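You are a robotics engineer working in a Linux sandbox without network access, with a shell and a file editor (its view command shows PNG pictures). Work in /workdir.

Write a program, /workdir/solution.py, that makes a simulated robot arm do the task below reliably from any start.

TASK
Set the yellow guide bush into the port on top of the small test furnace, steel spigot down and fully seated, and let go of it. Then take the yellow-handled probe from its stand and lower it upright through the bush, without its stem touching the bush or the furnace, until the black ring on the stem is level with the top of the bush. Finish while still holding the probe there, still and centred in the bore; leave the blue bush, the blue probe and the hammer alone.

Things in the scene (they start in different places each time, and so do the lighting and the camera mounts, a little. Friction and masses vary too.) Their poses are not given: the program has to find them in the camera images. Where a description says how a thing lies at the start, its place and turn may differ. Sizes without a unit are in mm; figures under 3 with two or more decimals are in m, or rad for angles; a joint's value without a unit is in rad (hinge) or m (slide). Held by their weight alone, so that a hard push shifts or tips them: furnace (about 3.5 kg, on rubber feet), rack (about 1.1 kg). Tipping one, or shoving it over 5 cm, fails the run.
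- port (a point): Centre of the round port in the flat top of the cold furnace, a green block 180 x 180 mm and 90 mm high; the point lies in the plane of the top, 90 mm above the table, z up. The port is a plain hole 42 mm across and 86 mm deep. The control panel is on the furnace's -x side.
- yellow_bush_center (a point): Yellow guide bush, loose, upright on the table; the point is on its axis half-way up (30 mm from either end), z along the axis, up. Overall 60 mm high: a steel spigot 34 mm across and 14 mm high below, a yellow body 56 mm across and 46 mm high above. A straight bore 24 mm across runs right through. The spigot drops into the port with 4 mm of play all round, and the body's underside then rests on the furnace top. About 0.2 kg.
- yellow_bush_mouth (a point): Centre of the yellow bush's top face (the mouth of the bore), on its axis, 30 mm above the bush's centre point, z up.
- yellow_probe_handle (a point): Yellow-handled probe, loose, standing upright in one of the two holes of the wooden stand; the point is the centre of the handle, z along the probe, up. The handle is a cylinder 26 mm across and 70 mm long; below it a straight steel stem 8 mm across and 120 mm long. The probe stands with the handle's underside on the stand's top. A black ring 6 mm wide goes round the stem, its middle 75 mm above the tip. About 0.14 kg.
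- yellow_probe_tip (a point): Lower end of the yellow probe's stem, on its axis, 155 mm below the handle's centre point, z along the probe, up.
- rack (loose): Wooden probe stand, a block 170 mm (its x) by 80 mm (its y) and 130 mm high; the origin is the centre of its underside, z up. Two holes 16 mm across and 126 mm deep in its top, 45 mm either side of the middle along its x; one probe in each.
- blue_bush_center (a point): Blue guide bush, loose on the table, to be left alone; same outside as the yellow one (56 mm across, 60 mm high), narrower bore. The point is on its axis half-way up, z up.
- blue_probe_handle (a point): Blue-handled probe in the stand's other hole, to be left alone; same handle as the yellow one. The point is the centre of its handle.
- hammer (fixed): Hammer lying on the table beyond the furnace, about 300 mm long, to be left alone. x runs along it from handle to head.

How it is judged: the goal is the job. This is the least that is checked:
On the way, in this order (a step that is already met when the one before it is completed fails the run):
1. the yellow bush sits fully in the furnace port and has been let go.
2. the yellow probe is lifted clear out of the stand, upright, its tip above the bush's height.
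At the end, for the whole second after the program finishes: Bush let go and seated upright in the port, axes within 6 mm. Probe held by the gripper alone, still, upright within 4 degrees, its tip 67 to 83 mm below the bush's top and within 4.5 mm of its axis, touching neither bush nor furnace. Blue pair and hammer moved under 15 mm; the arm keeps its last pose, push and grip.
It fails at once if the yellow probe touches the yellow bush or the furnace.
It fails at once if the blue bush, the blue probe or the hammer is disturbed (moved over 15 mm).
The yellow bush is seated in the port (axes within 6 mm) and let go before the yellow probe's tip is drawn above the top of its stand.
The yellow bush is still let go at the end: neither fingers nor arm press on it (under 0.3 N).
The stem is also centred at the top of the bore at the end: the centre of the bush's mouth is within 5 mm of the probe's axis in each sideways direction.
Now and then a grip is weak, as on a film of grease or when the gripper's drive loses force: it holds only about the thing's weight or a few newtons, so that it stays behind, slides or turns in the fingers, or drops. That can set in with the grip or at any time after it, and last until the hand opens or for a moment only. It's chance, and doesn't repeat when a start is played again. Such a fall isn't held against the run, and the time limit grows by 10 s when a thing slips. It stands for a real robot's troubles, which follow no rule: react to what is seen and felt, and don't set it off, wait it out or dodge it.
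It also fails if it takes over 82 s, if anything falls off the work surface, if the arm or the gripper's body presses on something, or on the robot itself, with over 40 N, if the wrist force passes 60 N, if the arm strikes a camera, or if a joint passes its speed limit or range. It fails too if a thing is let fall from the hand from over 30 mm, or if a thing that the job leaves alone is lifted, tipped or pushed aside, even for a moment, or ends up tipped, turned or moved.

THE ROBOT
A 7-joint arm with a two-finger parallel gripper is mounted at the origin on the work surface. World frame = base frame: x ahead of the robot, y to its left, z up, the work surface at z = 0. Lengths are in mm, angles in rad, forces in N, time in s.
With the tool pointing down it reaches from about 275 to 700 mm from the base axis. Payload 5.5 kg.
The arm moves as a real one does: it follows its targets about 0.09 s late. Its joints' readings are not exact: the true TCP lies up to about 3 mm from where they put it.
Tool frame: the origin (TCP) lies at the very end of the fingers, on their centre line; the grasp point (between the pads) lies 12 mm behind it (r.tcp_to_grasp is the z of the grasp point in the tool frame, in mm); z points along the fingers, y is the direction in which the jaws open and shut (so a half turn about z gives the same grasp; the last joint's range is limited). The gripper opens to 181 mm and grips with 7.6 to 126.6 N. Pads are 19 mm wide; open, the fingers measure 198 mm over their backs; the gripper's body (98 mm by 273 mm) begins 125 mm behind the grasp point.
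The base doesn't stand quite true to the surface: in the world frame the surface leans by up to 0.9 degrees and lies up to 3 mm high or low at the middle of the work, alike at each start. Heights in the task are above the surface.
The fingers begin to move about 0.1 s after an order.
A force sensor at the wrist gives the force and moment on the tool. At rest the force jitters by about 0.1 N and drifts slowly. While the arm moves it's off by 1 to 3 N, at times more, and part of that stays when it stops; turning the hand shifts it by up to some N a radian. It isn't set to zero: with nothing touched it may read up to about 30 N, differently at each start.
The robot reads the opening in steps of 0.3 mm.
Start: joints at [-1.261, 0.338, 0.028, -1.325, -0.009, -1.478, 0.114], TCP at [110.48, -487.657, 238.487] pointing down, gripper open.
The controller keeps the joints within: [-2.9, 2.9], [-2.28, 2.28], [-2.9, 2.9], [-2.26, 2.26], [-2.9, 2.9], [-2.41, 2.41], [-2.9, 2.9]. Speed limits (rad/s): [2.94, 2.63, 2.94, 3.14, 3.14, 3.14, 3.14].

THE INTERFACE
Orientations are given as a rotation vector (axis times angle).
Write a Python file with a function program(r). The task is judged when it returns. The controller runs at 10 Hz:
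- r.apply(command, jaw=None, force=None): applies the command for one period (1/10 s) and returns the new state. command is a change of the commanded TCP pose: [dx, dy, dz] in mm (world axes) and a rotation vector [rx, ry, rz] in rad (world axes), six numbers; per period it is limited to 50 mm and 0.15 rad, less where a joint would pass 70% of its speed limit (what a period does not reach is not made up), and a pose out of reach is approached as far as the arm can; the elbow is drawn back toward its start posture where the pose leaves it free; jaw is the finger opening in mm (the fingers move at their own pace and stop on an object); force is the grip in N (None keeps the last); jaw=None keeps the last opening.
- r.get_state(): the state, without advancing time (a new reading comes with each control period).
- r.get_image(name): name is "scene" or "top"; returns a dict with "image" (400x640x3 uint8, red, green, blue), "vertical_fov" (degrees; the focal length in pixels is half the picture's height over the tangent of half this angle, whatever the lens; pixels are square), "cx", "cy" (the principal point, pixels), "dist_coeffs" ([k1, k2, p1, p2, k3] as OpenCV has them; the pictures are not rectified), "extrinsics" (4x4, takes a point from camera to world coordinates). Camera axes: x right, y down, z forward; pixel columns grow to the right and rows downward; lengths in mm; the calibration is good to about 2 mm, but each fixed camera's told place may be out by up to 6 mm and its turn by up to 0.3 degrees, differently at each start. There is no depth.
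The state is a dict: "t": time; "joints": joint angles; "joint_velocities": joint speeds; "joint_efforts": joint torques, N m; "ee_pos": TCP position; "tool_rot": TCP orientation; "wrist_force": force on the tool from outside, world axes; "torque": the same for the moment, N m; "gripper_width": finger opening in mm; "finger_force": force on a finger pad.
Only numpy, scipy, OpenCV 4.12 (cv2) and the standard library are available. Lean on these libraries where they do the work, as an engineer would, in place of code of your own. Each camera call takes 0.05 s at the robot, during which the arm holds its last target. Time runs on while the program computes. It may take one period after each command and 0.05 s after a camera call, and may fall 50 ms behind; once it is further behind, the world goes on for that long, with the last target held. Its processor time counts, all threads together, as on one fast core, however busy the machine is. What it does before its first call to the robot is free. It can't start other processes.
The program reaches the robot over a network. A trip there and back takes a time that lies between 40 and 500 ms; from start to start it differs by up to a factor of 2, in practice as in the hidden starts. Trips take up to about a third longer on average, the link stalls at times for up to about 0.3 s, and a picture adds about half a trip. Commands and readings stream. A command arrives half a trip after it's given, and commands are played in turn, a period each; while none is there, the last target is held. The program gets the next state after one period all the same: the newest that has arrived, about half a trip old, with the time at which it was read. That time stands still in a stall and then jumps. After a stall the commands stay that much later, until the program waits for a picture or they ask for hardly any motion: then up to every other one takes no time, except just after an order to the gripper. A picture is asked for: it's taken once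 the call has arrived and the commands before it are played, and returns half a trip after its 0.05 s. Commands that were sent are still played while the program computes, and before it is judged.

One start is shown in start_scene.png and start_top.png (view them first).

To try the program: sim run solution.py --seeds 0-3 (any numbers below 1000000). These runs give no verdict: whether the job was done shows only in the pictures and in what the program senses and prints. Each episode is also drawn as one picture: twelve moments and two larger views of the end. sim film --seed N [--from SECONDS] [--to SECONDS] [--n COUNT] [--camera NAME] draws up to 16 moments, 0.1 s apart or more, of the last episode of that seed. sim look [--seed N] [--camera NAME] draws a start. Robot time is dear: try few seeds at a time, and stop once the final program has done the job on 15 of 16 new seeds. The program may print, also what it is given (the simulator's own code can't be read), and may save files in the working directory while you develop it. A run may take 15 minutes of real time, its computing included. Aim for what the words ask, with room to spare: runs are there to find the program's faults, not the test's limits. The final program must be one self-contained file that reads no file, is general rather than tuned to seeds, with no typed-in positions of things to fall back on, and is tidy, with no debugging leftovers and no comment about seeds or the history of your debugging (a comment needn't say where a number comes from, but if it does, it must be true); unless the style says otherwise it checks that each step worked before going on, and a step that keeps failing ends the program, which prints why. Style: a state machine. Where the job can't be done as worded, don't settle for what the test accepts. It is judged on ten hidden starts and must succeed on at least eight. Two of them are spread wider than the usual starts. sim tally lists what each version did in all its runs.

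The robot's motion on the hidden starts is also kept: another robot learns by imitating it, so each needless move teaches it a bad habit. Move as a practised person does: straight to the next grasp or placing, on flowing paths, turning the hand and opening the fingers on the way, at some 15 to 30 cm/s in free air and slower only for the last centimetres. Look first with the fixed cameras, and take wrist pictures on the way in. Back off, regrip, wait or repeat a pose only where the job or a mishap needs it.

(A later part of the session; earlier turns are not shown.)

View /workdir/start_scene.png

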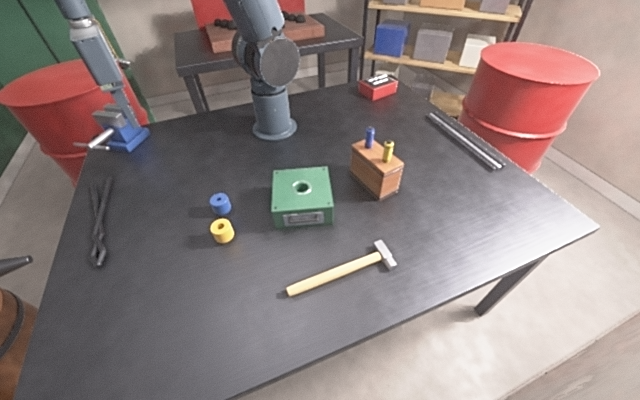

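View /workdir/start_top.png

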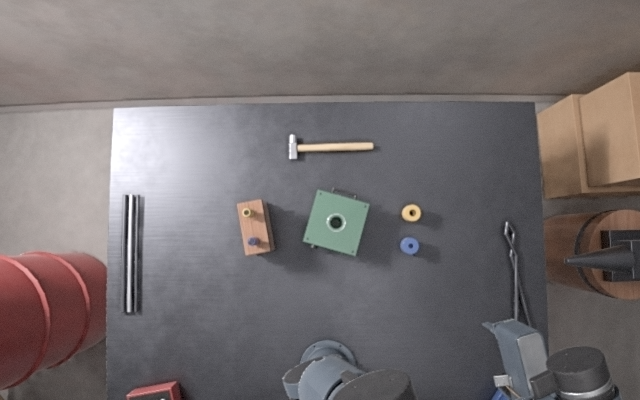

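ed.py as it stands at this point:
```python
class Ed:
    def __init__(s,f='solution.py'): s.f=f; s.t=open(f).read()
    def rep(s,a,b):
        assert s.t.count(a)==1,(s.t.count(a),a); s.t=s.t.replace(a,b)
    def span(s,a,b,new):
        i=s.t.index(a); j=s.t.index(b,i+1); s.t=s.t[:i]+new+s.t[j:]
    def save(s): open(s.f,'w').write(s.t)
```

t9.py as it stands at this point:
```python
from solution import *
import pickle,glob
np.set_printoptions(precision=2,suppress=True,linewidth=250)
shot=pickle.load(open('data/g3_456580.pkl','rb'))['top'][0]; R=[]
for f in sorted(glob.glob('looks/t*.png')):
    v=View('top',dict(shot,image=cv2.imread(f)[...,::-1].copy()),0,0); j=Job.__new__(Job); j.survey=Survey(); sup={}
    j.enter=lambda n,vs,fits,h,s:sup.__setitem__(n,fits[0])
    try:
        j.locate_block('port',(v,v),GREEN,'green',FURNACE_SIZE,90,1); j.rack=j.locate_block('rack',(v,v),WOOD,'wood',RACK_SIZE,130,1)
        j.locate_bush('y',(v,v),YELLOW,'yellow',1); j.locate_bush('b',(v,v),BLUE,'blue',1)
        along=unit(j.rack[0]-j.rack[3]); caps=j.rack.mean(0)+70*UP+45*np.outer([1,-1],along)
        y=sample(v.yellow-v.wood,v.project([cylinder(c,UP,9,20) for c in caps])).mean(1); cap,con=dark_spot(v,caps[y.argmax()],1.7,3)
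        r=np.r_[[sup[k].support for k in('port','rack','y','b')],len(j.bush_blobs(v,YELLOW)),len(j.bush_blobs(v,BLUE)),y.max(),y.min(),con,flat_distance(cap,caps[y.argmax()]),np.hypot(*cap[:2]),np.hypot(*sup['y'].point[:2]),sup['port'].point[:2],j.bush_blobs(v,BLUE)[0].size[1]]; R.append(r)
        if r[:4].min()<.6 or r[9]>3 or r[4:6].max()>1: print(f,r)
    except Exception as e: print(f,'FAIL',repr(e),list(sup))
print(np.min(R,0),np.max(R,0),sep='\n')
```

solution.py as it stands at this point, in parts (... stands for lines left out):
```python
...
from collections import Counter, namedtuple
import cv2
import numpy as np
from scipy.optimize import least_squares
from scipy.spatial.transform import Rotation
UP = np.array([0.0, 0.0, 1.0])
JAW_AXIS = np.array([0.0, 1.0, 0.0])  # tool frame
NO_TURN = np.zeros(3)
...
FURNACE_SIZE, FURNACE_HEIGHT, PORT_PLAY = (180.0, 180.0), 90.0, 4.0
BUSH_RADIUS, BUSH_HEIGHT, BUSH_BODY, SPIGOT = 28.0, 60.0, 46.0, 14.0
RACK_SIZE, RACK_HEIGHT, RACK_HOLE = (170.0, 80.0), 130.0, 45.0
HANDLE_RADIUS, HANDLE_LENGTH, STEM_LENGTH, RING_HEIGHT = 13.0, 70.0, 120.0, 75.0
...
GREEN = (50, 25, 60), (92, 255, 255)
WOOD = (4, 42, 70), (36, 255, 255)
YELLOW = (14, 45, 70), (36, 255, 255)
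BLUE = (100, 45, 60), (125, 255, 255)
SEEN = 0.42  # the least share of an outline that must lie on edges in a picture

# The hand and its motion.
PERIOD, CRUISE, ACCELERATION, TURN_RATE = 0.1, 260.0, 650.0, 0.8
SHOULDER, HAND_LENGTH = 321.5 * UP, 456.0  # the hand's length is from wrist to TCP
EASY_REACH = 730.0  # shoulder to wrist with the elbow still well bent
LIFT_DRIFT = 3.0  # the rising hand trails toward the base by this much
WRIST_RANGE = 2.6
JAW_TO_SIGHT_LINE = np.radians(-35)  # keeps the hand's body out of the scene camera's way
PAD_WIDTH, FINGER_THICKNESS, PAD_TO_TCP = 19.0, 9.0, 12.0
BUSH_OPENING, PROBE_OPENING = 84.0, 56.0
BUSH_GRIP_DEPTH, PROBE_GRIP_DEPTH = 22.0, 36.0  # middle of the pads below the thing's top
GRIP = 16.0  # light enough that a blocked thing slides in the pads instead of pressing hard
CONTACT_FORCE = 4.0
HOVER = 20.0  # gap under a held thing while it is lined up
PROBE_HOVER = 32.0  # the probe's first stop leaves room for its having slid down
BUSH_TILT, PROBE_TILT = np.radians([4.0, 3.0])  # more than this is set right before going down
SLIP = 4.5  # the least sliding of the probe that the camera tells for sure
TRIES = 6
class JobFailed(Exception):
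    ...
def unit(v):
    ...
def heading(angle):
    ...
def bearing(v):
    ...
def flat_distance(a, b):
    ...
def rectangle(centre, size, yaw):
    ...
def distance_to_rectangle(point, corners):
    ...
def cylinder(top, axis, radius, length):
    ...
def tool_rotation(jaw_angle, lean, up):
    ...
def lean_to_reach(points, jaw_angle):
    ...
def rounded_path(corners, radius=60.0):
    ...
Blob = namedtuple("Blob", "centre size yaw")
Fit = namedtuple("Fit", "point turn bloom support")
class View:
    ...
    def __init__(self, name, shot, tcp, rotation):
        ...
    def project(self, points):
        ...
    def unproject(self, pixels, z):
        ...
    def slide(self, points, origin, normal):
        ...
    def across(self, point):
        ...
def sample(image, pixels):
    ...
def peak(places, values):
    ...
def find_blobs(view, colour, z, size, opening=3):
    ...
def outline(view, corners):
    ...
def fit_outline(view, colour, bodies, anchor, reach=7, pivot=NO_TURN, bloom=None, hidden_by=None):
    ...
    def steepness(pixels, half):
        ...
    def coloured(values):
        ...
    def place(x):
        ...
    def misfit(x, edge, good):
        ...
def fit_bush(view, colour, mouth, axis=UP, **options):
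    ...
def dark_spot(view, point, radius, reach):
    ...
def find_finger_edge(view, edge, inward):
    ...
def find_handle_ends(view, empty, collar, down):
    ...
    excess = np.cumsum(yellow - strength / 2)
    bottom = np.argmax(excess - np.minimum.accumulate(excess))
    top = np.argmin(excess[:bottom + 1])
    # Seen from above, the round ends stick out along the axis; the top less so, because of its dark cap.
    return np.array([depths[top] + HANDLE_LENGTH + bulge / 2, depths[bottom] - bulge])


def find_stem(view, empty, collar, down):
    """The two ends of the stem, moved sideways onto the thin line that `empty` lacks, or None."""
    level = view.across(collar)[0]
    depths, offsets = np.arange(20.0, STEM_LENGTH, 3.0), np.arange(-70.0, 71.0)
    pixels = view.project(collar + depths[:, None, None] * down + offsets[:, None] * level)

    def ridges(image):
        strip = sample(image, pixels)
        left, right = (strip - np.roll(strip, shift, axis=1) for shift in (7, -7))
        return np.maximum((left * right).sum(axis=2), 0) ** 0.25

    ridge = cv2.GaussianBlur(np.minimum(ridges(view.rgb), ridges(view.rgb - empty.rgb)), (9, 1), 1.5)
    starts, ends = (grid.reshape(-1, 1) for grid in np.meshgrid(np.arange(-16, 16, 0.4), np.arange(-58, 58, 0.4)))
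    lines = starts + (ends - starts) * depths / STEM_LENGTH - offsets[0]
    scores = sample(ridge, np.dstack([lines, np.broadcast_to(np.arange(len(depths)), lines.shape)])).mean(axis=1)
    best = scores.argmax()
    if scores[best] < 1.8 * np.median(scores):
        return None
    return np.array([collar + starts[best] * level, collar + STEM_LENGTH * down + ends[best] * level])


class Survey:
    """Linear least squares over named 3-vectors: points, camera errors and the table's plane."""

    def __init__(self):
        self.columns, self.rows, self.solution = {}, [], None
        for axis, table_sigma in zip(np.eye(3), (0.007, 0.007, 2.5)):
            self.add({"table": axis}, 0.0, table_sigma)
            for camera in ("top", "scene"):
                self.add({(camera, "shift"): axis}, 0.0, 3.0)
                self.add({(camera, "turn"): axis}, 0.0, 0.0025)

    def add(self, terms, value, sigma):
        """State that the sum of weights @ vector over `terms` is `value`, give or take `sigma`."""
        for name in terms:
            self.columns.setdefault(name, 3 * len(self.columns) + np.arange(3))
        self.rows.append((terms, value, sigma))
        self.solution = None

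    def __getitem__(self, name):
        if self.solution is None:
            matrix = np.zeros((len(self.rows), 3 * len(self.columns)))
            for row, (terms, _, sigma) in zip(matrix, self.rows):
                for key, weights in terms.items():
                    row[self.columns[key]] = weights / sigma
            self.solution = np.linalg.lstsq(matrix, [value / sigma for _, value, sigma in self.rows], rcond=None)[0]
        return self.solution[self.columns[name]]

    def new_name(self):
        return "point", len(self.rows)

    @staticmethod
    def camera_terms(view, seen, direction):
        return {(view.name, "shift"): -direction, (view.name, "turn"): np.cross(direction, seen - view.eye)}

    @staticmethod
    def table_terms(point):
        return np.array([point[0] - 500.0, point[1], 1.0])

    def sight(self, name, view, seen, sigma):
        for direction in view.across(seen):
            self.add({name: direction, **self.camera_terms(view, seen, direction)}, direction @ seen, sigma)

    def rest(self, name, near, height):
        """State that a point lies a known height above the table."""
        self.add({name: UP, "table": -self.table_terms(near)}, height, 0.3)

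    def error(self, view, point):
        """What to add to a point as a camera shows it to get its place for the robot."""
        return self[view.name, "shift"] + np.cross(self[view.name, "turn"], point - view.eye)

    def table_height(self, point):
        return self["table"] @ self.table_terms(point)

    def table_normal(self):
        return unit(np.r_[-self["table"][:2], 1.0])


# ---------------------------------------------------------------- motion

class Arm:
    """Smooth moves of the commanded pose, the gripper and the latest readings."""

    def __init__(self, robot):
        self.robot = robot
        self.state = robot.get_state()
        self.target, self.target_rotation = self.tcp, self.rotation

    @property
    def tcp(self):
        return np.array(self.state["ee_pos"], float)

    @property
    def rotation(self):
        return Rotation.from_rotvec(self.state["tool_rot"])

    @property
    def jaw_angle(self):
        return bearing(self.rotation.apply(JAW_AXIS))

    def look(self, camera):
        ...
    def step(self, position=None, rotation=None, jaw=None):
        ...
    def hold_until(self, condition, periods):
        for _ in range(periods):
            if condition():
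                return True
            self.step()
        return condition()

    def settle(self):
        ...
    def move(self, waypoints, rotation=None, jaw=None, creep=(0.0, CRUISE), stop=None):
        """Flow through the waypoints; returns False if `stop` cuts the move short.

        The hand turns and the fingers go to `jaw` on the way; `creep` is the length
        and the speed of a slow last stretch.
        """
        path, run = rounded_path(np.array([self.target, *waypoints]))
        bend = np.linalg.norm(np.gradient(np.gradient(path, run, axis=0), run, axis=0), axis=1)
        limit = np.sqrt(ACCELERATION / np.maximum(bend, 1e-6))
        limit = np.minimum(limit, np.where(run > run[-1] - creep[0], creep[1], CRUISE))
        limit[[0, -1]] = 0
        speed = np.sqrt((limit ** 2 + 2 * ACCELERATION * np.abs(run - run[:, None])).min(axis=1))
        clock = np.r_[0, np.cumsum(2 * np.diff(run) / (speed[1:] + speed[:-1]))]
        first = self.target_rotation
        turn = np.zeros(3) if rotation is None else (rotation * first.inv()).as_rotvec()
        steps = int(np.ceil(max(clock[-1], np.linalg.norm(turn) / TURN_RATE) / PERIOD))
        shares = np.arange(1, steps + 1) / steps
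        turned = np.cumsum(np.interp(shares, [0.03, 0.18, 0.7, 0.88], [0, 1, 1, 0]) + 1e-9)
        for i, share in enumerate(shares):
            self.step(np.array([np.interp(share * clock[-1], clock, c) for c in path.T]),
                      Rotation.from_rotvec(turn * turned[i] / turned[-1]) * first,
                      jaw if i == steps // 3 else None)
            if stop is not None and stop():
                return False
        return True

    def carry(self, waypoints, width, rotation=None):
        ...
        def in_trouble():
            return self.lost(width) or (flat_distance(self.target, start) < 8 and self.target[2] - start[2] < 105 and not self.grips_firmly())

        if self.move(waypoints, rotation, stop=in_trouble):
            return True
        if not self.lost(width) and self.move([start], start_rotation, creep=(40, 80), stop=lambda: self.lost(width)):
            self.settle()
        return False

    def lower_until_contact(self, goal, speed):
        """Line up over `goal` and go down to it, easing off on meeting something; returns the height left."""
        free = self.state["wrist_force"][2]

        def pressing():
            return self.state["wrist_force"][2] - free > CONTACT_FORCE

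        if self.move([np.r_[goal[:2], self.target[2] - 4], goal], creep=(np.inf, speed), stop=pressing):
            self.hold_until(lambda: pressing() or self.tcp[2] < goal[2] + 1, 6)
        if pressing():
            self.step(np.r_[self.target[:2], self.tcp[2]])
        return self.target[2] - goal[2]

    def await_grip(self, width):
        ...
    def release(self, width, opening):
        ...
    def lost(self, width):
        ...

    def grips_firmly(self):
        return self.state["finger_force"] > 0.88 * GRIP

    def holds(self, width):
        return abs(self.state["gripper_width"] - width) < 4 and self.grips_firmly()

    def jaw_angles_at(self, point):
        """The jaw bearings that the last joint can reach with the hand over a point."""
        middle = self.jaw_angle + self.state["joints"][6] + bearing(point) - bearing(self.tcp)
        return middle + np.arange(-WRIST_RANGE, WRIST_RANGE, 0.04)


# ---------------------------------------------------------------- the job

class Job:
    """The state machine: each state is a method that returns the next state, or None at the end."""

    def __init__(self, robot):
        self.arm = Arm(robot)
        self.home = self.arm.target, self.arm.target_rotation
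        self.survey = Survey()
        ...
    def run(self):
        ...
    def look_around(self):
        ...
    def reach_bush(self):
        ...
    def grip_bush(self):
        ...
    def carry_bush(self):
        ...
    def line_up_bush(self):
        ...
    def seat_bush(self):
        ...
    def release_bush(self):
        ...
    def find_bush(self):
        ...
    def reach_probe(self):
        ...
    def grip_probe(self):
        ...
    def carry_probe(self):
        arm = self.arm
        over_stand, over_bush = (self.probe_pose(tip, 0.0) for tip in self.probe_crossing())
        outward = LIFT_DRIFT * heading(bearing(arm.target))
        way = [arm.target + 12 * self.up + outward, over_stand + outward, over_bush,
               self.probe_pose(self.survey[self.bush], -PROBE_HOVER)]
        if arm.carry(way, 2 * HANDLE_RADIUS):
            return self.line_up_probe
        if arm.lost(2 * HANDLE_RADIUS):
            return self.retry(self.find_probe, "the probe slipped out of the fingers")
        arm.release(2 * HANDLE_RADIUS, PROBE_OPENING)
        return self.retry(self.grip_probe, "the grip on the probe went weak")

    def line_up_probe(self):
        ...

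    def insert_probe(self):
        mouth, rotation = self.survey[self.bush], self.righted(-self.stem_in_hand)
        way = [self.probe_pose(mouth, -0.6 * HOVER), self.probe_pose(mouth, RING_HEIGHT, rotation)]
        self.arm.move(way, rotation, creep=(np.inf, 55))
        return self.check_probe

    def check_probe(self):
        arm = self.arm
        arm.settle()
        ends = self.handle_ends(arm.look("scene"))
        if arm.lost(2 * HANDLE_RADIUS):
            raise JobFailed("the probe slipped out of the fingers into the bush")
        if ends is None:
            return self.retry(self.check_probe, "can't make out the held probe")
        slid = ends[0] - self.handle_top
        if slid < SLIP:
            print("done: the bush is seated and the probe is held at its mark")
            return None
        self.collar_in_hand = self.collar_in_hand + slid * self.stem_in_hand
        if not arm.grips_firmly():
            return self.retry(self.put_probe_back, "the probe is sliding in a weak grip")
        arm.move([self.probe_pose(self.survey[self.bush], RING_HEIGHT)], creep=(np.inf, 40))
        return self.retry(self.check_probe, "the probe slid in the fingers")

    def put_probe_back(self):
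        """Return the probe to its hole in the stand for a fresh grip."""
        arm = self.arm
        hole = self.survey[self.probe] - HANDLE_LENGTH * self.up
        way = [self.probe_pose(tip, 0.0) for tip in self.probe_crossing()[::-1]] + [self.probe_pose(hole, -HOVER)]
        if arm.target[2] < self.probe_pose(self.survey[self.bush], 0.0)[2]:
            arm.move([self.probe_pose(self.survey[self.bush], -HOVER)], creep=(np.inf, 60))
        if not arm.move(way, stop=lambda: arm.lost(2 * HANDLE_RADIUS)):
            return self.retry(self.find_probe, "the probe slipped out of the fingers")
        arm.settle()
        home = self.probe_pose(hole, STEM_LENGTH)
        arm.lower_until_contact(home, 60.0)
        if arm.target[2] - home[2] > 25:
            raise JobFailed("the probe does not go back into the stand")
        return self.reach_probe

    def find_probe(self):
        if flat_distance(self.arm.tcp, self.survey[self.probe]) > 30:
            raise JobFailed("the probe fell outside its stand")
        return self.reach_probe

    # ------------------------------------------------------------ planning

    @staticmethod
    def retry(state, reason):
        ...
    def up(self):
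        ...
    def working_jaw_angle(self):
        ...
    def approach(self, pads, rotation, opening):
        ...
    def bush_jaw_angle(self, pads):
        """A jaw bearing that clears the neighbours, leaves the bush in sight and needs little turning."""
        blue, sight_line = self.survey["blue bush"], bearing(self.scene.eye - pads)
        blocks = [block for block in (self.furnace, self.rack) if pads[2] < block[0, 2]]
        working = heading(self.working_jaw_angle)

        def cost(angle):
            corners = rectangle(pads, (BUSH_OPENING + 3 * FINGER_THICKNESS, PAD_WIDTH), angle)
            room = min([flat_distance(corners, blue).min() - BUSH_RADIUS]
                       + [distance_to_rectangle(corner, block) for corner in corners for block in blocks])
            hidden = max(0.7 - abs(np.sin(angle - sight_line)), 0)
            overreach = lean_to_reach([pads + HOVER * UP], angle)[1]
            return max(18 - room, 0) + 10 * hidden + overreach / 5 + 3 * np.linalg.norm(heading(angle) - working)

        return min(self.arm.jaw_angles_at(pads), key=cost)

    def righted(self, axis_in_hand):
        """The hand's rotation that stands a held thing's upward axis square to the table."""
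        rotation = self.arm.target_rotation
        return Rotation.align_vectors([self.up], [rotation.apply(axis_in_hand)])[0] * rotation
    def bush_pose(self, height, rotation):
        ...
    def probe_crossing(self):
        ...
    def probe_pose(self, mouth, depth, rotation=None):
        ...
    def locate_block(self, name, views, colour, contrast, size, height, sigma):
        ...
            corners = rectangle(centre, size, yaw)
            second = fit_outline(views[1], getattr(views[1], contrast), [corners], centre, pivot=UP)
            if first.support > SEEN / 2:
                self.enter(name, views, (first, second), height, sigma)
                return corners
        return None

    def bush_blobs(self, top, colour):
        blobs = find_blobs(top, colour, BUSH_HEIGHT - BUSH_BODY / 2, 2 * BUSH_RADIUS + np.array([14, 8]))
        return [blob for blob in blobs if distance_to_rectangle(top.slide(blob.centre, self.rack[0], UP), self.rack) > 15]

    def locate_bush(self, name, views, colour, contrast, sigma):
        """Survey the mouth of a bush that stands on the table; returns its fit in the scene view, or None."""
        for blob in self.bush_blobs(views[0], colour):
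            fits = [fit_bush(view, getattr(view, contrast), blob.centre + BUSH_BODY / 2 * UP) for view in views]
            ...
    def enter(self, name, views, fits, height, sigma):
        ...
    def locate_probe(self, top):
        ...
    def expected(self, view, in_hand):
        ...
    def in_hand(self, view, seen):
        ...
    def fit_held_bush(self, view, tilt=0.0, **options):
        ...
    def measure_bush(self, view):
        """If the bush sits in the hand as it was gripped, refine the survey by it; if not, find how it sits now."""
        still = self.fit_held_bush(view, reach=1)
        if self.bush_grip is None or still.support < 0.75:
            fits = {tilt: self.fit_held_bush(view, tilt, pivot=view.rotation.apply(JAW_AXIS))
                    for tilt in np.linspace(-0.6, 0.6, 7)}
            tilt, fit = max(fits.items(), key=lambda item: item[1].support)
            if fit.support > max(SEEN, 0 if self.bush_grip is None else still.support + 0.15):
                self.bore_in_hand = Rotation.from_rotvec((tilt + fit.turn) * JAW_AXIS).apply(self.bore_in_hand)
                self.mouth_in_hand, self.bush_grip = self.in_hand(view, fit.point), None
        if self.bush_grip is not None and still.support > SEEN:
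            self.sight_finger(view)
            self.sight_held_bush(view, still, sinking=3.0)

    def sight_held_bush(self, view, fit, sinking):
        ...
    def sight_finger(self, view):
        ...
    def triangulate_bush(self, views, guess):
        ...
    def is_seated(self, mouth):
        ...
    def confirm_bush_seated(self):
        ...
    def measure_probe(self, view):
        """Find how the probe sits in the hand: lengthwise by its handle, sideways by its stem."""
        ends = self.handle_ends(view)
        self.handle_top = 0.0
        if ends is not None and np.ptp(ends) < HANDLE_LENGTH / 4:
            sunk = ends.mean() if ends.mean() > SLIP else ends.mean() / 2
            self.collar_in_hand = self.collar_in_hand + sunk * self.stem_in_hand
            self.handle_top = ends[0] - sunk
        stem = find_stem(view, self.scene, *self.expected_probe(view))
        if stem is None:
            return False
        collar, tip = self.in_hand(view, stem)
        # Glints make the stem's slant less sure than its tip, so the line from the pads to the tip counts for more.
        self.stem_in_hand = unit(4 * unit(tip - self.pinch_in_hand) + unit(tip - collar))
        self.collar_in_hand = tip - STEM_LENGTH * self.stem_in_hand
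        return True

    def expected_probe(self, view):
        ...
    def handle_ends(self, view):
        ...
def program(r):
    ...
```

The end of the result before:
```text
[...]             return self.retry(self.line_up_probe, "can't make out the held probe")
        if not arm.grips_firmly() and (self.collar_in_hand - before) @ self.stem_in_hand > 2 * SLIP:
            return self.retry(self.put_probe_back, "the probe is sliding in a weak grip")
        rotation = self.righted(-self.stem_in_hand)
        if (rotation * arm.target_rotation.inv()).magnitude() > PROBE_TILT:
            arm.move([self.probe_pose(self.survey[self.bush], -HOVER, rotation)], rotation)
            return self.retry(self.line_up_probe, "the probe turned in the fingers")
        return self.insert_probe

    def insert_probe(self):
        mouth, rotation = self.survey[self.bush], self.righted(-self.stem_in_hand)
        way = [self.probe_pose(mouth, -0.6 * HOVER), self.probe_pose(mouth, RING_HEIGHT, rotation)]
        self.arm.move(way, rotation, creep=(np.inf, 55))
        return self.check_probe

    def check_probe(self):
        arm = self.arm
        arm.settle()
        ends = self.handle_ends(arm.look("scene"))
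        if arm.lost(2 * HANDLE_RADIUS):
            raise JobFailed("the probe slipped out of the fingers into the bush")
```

```bash
cd /workdir; python3 - <<'E'
from ed import Ed
e=Ed()
if 'draw_up' not in e.t:
    e.rep('''def find_stem(view, empty, collar, down):
    """The two ends of the stem, moved sideways onto the thin line that `empty` lacks, or None."""
    level = view.across(collar)[0]
''','''def find_tip(view, empty, collar, down):
    """The probe's tip, moved along the pads onto the thin line that the view `empty` lacks, or None."""
    sideways = np.cross(view.rotation.apply(JAW_AXIS), down)
    sideways /= sideways @ view.across(collar)[0]
''')
    e.rep("down + offsets[:, None] * level)","down + offsets[:, None] * sideways)")
    e.rep("np.array([collar + starts[best] * level, collar + STEM_LENGTH * down + ends[best] * level])","collar + STEM_LENGTH * down + ends[best] * sideways")
    e.span("        stem = find_stem(","        return True",'''        tip = find_tip(view, self.scene, *self.expected_probe(view))
        if tip is None:
            return False
        # Glints make the stem's slant less sure than its tip, so the slant is taken from the pads to the tip.
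        below_pads = (self.collar_in_hand - self.pinch_in_hand) @ self.stem_in_hand
        self.stem_in_hand = unit(self.in_hand(view, tip) - self.pinch_in_hand)
        self.collar_in_hand = self.pinch_in_hand + below_pads * self.stem_in_hand
''')
    e.rep('''    @property
    def jaw_angle(self):
        return bearing(self.rotation.apply(JAW_AXIS))
''','''    @property
    def against_drift(self):
        return LIFT_DRIFT * heading(bearing(self.target))
''')
    e.span("\n    def jaw_angles_at","\n\n# ---------------------------------------------------------------- the job","")
    e.rep("WRIST_RANGE = 2.6\n","")
    e.rep("min(self.arm.jaw_angles_at(pads), key=cost)","min(working + np.arange(-2.3, 0.8, 0.04), key=cost)")
    e.rep("working = heading(self.working_jaw_angle)","working = self.working_jaw_angle")
    e.rep("3 * np.linalg.norm(heading(angle) - working)","3 * abs(angle - working)")
    e.rep('''        outward = LIFT_DRIFT * heading(bearing(arm.target))
        way = [arm.target + 12 * self.up + outward, over_stand + outward, over_bush,''','''        way = [arm.target + 12 * self.up + arm.against_drift, over_stand + arm.against_drift, over_bush,''')
    e.rep("    def lower_until_contact",'''    def draw_up(self, goal):
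        """Rise slowly and straight, as inside a bore."""
        rise = min(10.0, (goal[2] - self.target[2]) / 2)
        self.move([self.target + rise * UP + self.against_drift, goal], creep=(np.inf, 50))

    def lower_until_contact''')
    e.rep("arm.move([self.probe_pose(self.survey[self.bush], RING_HEIGHT)], creep=(np.inf, 40))","arm.draw_up(self.probe_pose(mouth, RING_HEIGHT))")
    e.rep("arm.move([self.probe_pose(self.survey[self.bush], -HOVER)], creep=(np.inf, 60))","arm.draw_up(self.probe_pose(self.survey[self.bush], -HOVER))")
    e.rep('''        home = self.probe_pose(hole, STEM_LENGTH)
        arm.lower_until_contact(home, 60.0)
        if arm.target[2] - home[2] > 25:''','''        if arm.lower_until_contact(self.probe_pose(hole, STEM_LENGTH), 60.0) > 25:''')
    e.rep("            return self.lost(width) or (flat_distance(self.target, start) < 8 and self.target[2] - start[2] < 105 and not self.grips_firmly())",
      "            lifting = flat_distance(self.target, start) < 8 and self.target[2] - start[2] < 105\n            return self.lost(width) or (lifting and not self.grips_firmly())")
    e.span("        slid = ends[0] - self.handle_top","        self.collar_in_hand = self.collar_in_hand + slid",'''        slid = ends[0] - self.handle_top
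        if slid < SLIP:
            mark = self.probe_pose(mouth, RING_HEIGHT, arm.rotation)
            off_axis, too_high = flat_distance(arm.tcp, mark), arm.tcp[2] - mark[2]
            if max(off_axis, abs(too_high)) > 3:
                arm.move([self.probe_pose(mouth, RING_HEIGHT)], creep=(np.inf, 30))
                return self.retry(self.check_probe, "the probe is off its mark")
            print(f"done: bush seated {flat_distance(mouth, self.survey['port']):.1f} mm off the port's axis, "
                  f"probe's tip {RING_HEIGHT - too_high:.0f} mm deep and {off_axis:.1f} mm off the bush's axis")
            return None
''')
    e.rep('''    def check_probe(self):
        arm = self.arm''','''    def check_probe(self):
        arm, mouth = self.arm, self.survey[self.bush]''')
    e.rep("self.fit_held_bush(view, reach=1)","self.fit_held_bush(view, reach=4)")
    e.rep("sinking=3.0","sinking=8.0")
    e.rep("        return [blob for blob in blobs if distance_to_rectangle(top.slide(blob.centre, self.rack[0], UP), self.rack) > 15]",
      "        return [blob for blob in blobs\n                if distance_to_rectangle(top.slide(blob.centre, self.rack[0], UP), self.rack) > 15]")
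    e.rep("    def bush_blobs(self, top, colour):\n",'    def bush_blobs(self, top, colour):\n        """Bush-sized patches of a colour, other than the handles in the stand."""\n')
    e.rep("    def table_terms(point):\n",'    def table_terms(point):\n        """Weights of the table\'s two slopes and of its height in the middle of the arm\'s reach."""\n')
    e.rep("    def find_probe(self):\n",'    def find_probe(self):\n        """A probe lost over the stand has dropped back into its hole; the next grip checks that."""\n')
    e.save()
E
sed -i 's/find_stem/find_tip/g' devtrace.py replay.py; awk 'length>120' solution.py; python3 ev.py data/v4/*.pkl; python3 - <<'E'
exec(open('t9.py').read().replace("if r[:4].min()<.6 or r[9]>3 or r[4:6].max()>1: print(f,r)","""c=j.rack.mean(0); p=sup['port'].point; b=2*c-cap; gap=flat_distance(np.linspace(cap,p),b).min(); bb=flat_distance(sup['y'].point,sup['b'].point); fy=flat_distance(sup['y'].point,p); bg=np.cross(unit((p-[1100,-210,0])*[1,1,0]),c-p)[2]
        if r[10]>700 or r[11]>720 or r[12]>635 or gap<60 or bb<95 or fy<180 or abs(bg)<110: print(f,'probe r %d bush r %d furn'%(r[10],r[11]),r[12:14],'gap %d bb %d fy %d bg %d'%(gap,bb,fy,bg))"""))
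E
```

```text
v4/r443442.pkl top-felt [-1.3  1.0] tri-felt [-0.9  0.6] padmiss [ 0.0 -0.3] tilt,slid [-0.5 -0.5] dport [ 1.8  1.5 -1.4] None
v4/r446602.pkl top-felt [ 0.8  1.6] tri-felt [ 0.2  2.0] padmiss [-0.0  0.4] tilt,slid [-1.3 -1.2] dport [-1.5 -3.0  0.6] None
v4/r447649.pkl top-felt [-0.4  1.5] tri-felt [-0.1  1.4] padmiss [ 0.1 -0.3] tilt,slid [-1.1  0.6] dport [ 3.2  0.4 -0.4] None
v4/r453535.pkl top-felt [-0.7  0.4] tri-felt [-0.6  0.3] padmiss [-0.0  0.0] tilt,slid [ 2.3  1.3] dport [ 4.2  3.2 -1.2] None
v4/r456580.pkl top-felt [ 0.2  1.2] tri-felt [ 0.2  1.3] padmiss [-0.5  5.0] tilt,slid [ 1.0  1.5] dport [ 1.0  0.9  0.9] None
v4/r456955.pkl top-felt [-0.5  0.8] tri-felt [-1.0  1.2] padmiss [-0.3  1.3] tilt,slid [-0.5 -0.9] dport [ 0.2 -2.8 -1.0] None
v4/r458017.pkl top-felt [ 0.1 -0.3] tri-felt [-0.7  0.3] padmiss [ 0.1 -0.3] tilt,slid [-2.1  1.4] dport [-1.5 -2.0 -1.3] None
v4/r464166.pkl top-felt [ 0.3  1.2] tri-felt [ 0.7  1.0] padmiss [ 0.1 -0.5] tilt,slid [-2.6 -5.1] dport [ 1.1  2.0 -2.2] None
v4/r471044.pkl top-felt [-1.9 -0.4] tri-felt [-1.8 -0.3] padmiss [-0.1  0.3] tilt,slid [ 1.1 -0.3] dport [ 2.0  1.0  0.5] None
v4/r478566.pkl top-felt [ 0.2  2.5] tri-felt [ 0.1  2.7] padmiss [ 0.3 -1.1] tilt,slid [-1.3 -0.1] dport [-2.0  2.8 -0.1] None
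v4/r483381.pkl top-felt [-0.9  0.2] tri-felt [-1.2  0.4] padmiss [-0.1  0.5] tilt,slid [-1.2 -0.4] dport [ 0.2 -1.8  0.2] None
v4/r483740.pkl top-felt [-1.3 -0.4] tri-felt [-1.2 -0.3] padmiss [ 0.3 -1.1] tilt,slid [-0.6 -1.3] dport [ 0.1  1.4  0.6] None
mean [-0.5  0.8 -0.5  0.9 -0.0  0.3 -0.6 -0.4  0.7  0.3 -0.4] 
std  [ 0.8  0.9  0.7  0.9  0.2  1.5  1.3  1.7  1.8  2.1  1.0]
looks/t100.png probe r 691 bush r 548 furn [659.52 -19.14] gap 88 bb 94 fy 263 bg -289
looks/t102.png probe r 482 bush r 581 furn [540.17 -60.66] gap 86 bb 86 fy 276 bg -262
looks/t108.png probe r 487 bush r 639 furn [637.9  -41.08] gap 67 bb 146 fy 388 bg -246
looks/t109.png probe r 724 bush r 466 furn [610.15 -28.82] gap 92 bb 222 fy 362 bg -270
looks/t111.png probe r 611 bush r 485 furn [417.49  35.68] gap 49 bb 286 fy 395 bg -248
looks/t112.png probe r 701 bush r 610 furn [560.77  39.52] gap 83 bb 120 fy 273 bg -333
looks/t113.png probe r 494 bush r 566 furn [601.21  51.26] gap 31 bb 212 fy 215 bg -127
looks/t114.png probe r 559 bush r 726 furn [543.62 -86.86] gap 98 bb 224 fy 342 bg -368
looks/t116.png probe r 523 bush r 732 furn [547.64  37.08] gap 94 bb 170 fy 445 bg -188
looks/t117.png probe r 553 bush r 638 furn [437.8   66.12] gap 84 bb 90 fy 447 bg -168
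looks/t120.png probe r 563 bush r 612 furn [ 477.42 -118.99] gap 87 bb 89 fy 277 bg -378
looks/t122.png probe r 540 bush r 696 furn [593.23 -75.97] gap 57 bb 107 fy 297 bg -318
looks/t138.png probe r 717 bush r 678 furn [504.54 106.07] gap 90 bb 158 fy 512 bg -283
looks/t141.png probe r 611 bush r 603 furn [653.73 -54.68] gap 89 bb 96 fy 359 bg -191
looks/t144.png probe r 527 bush r 522 furn [461.05 -87.93] gap 88 bb 155 fy 179 bg -320
looks/t145.png probe r 671 bush r 699 furn [419.96  -5.15] gap 56 bb 205 fy 467 bg -361
[   0.91    0.53    0.8     0.69    1.      1.      4.3   -33.66   22.48    0.68  454.91  466.26  417.49 -155.6    51.84]
[  1.     1.     0.94   0.93   1.     1.    24.81 -20.3   66.22   4.29 724.73 732.01 659.52 106.07  67.38]
```

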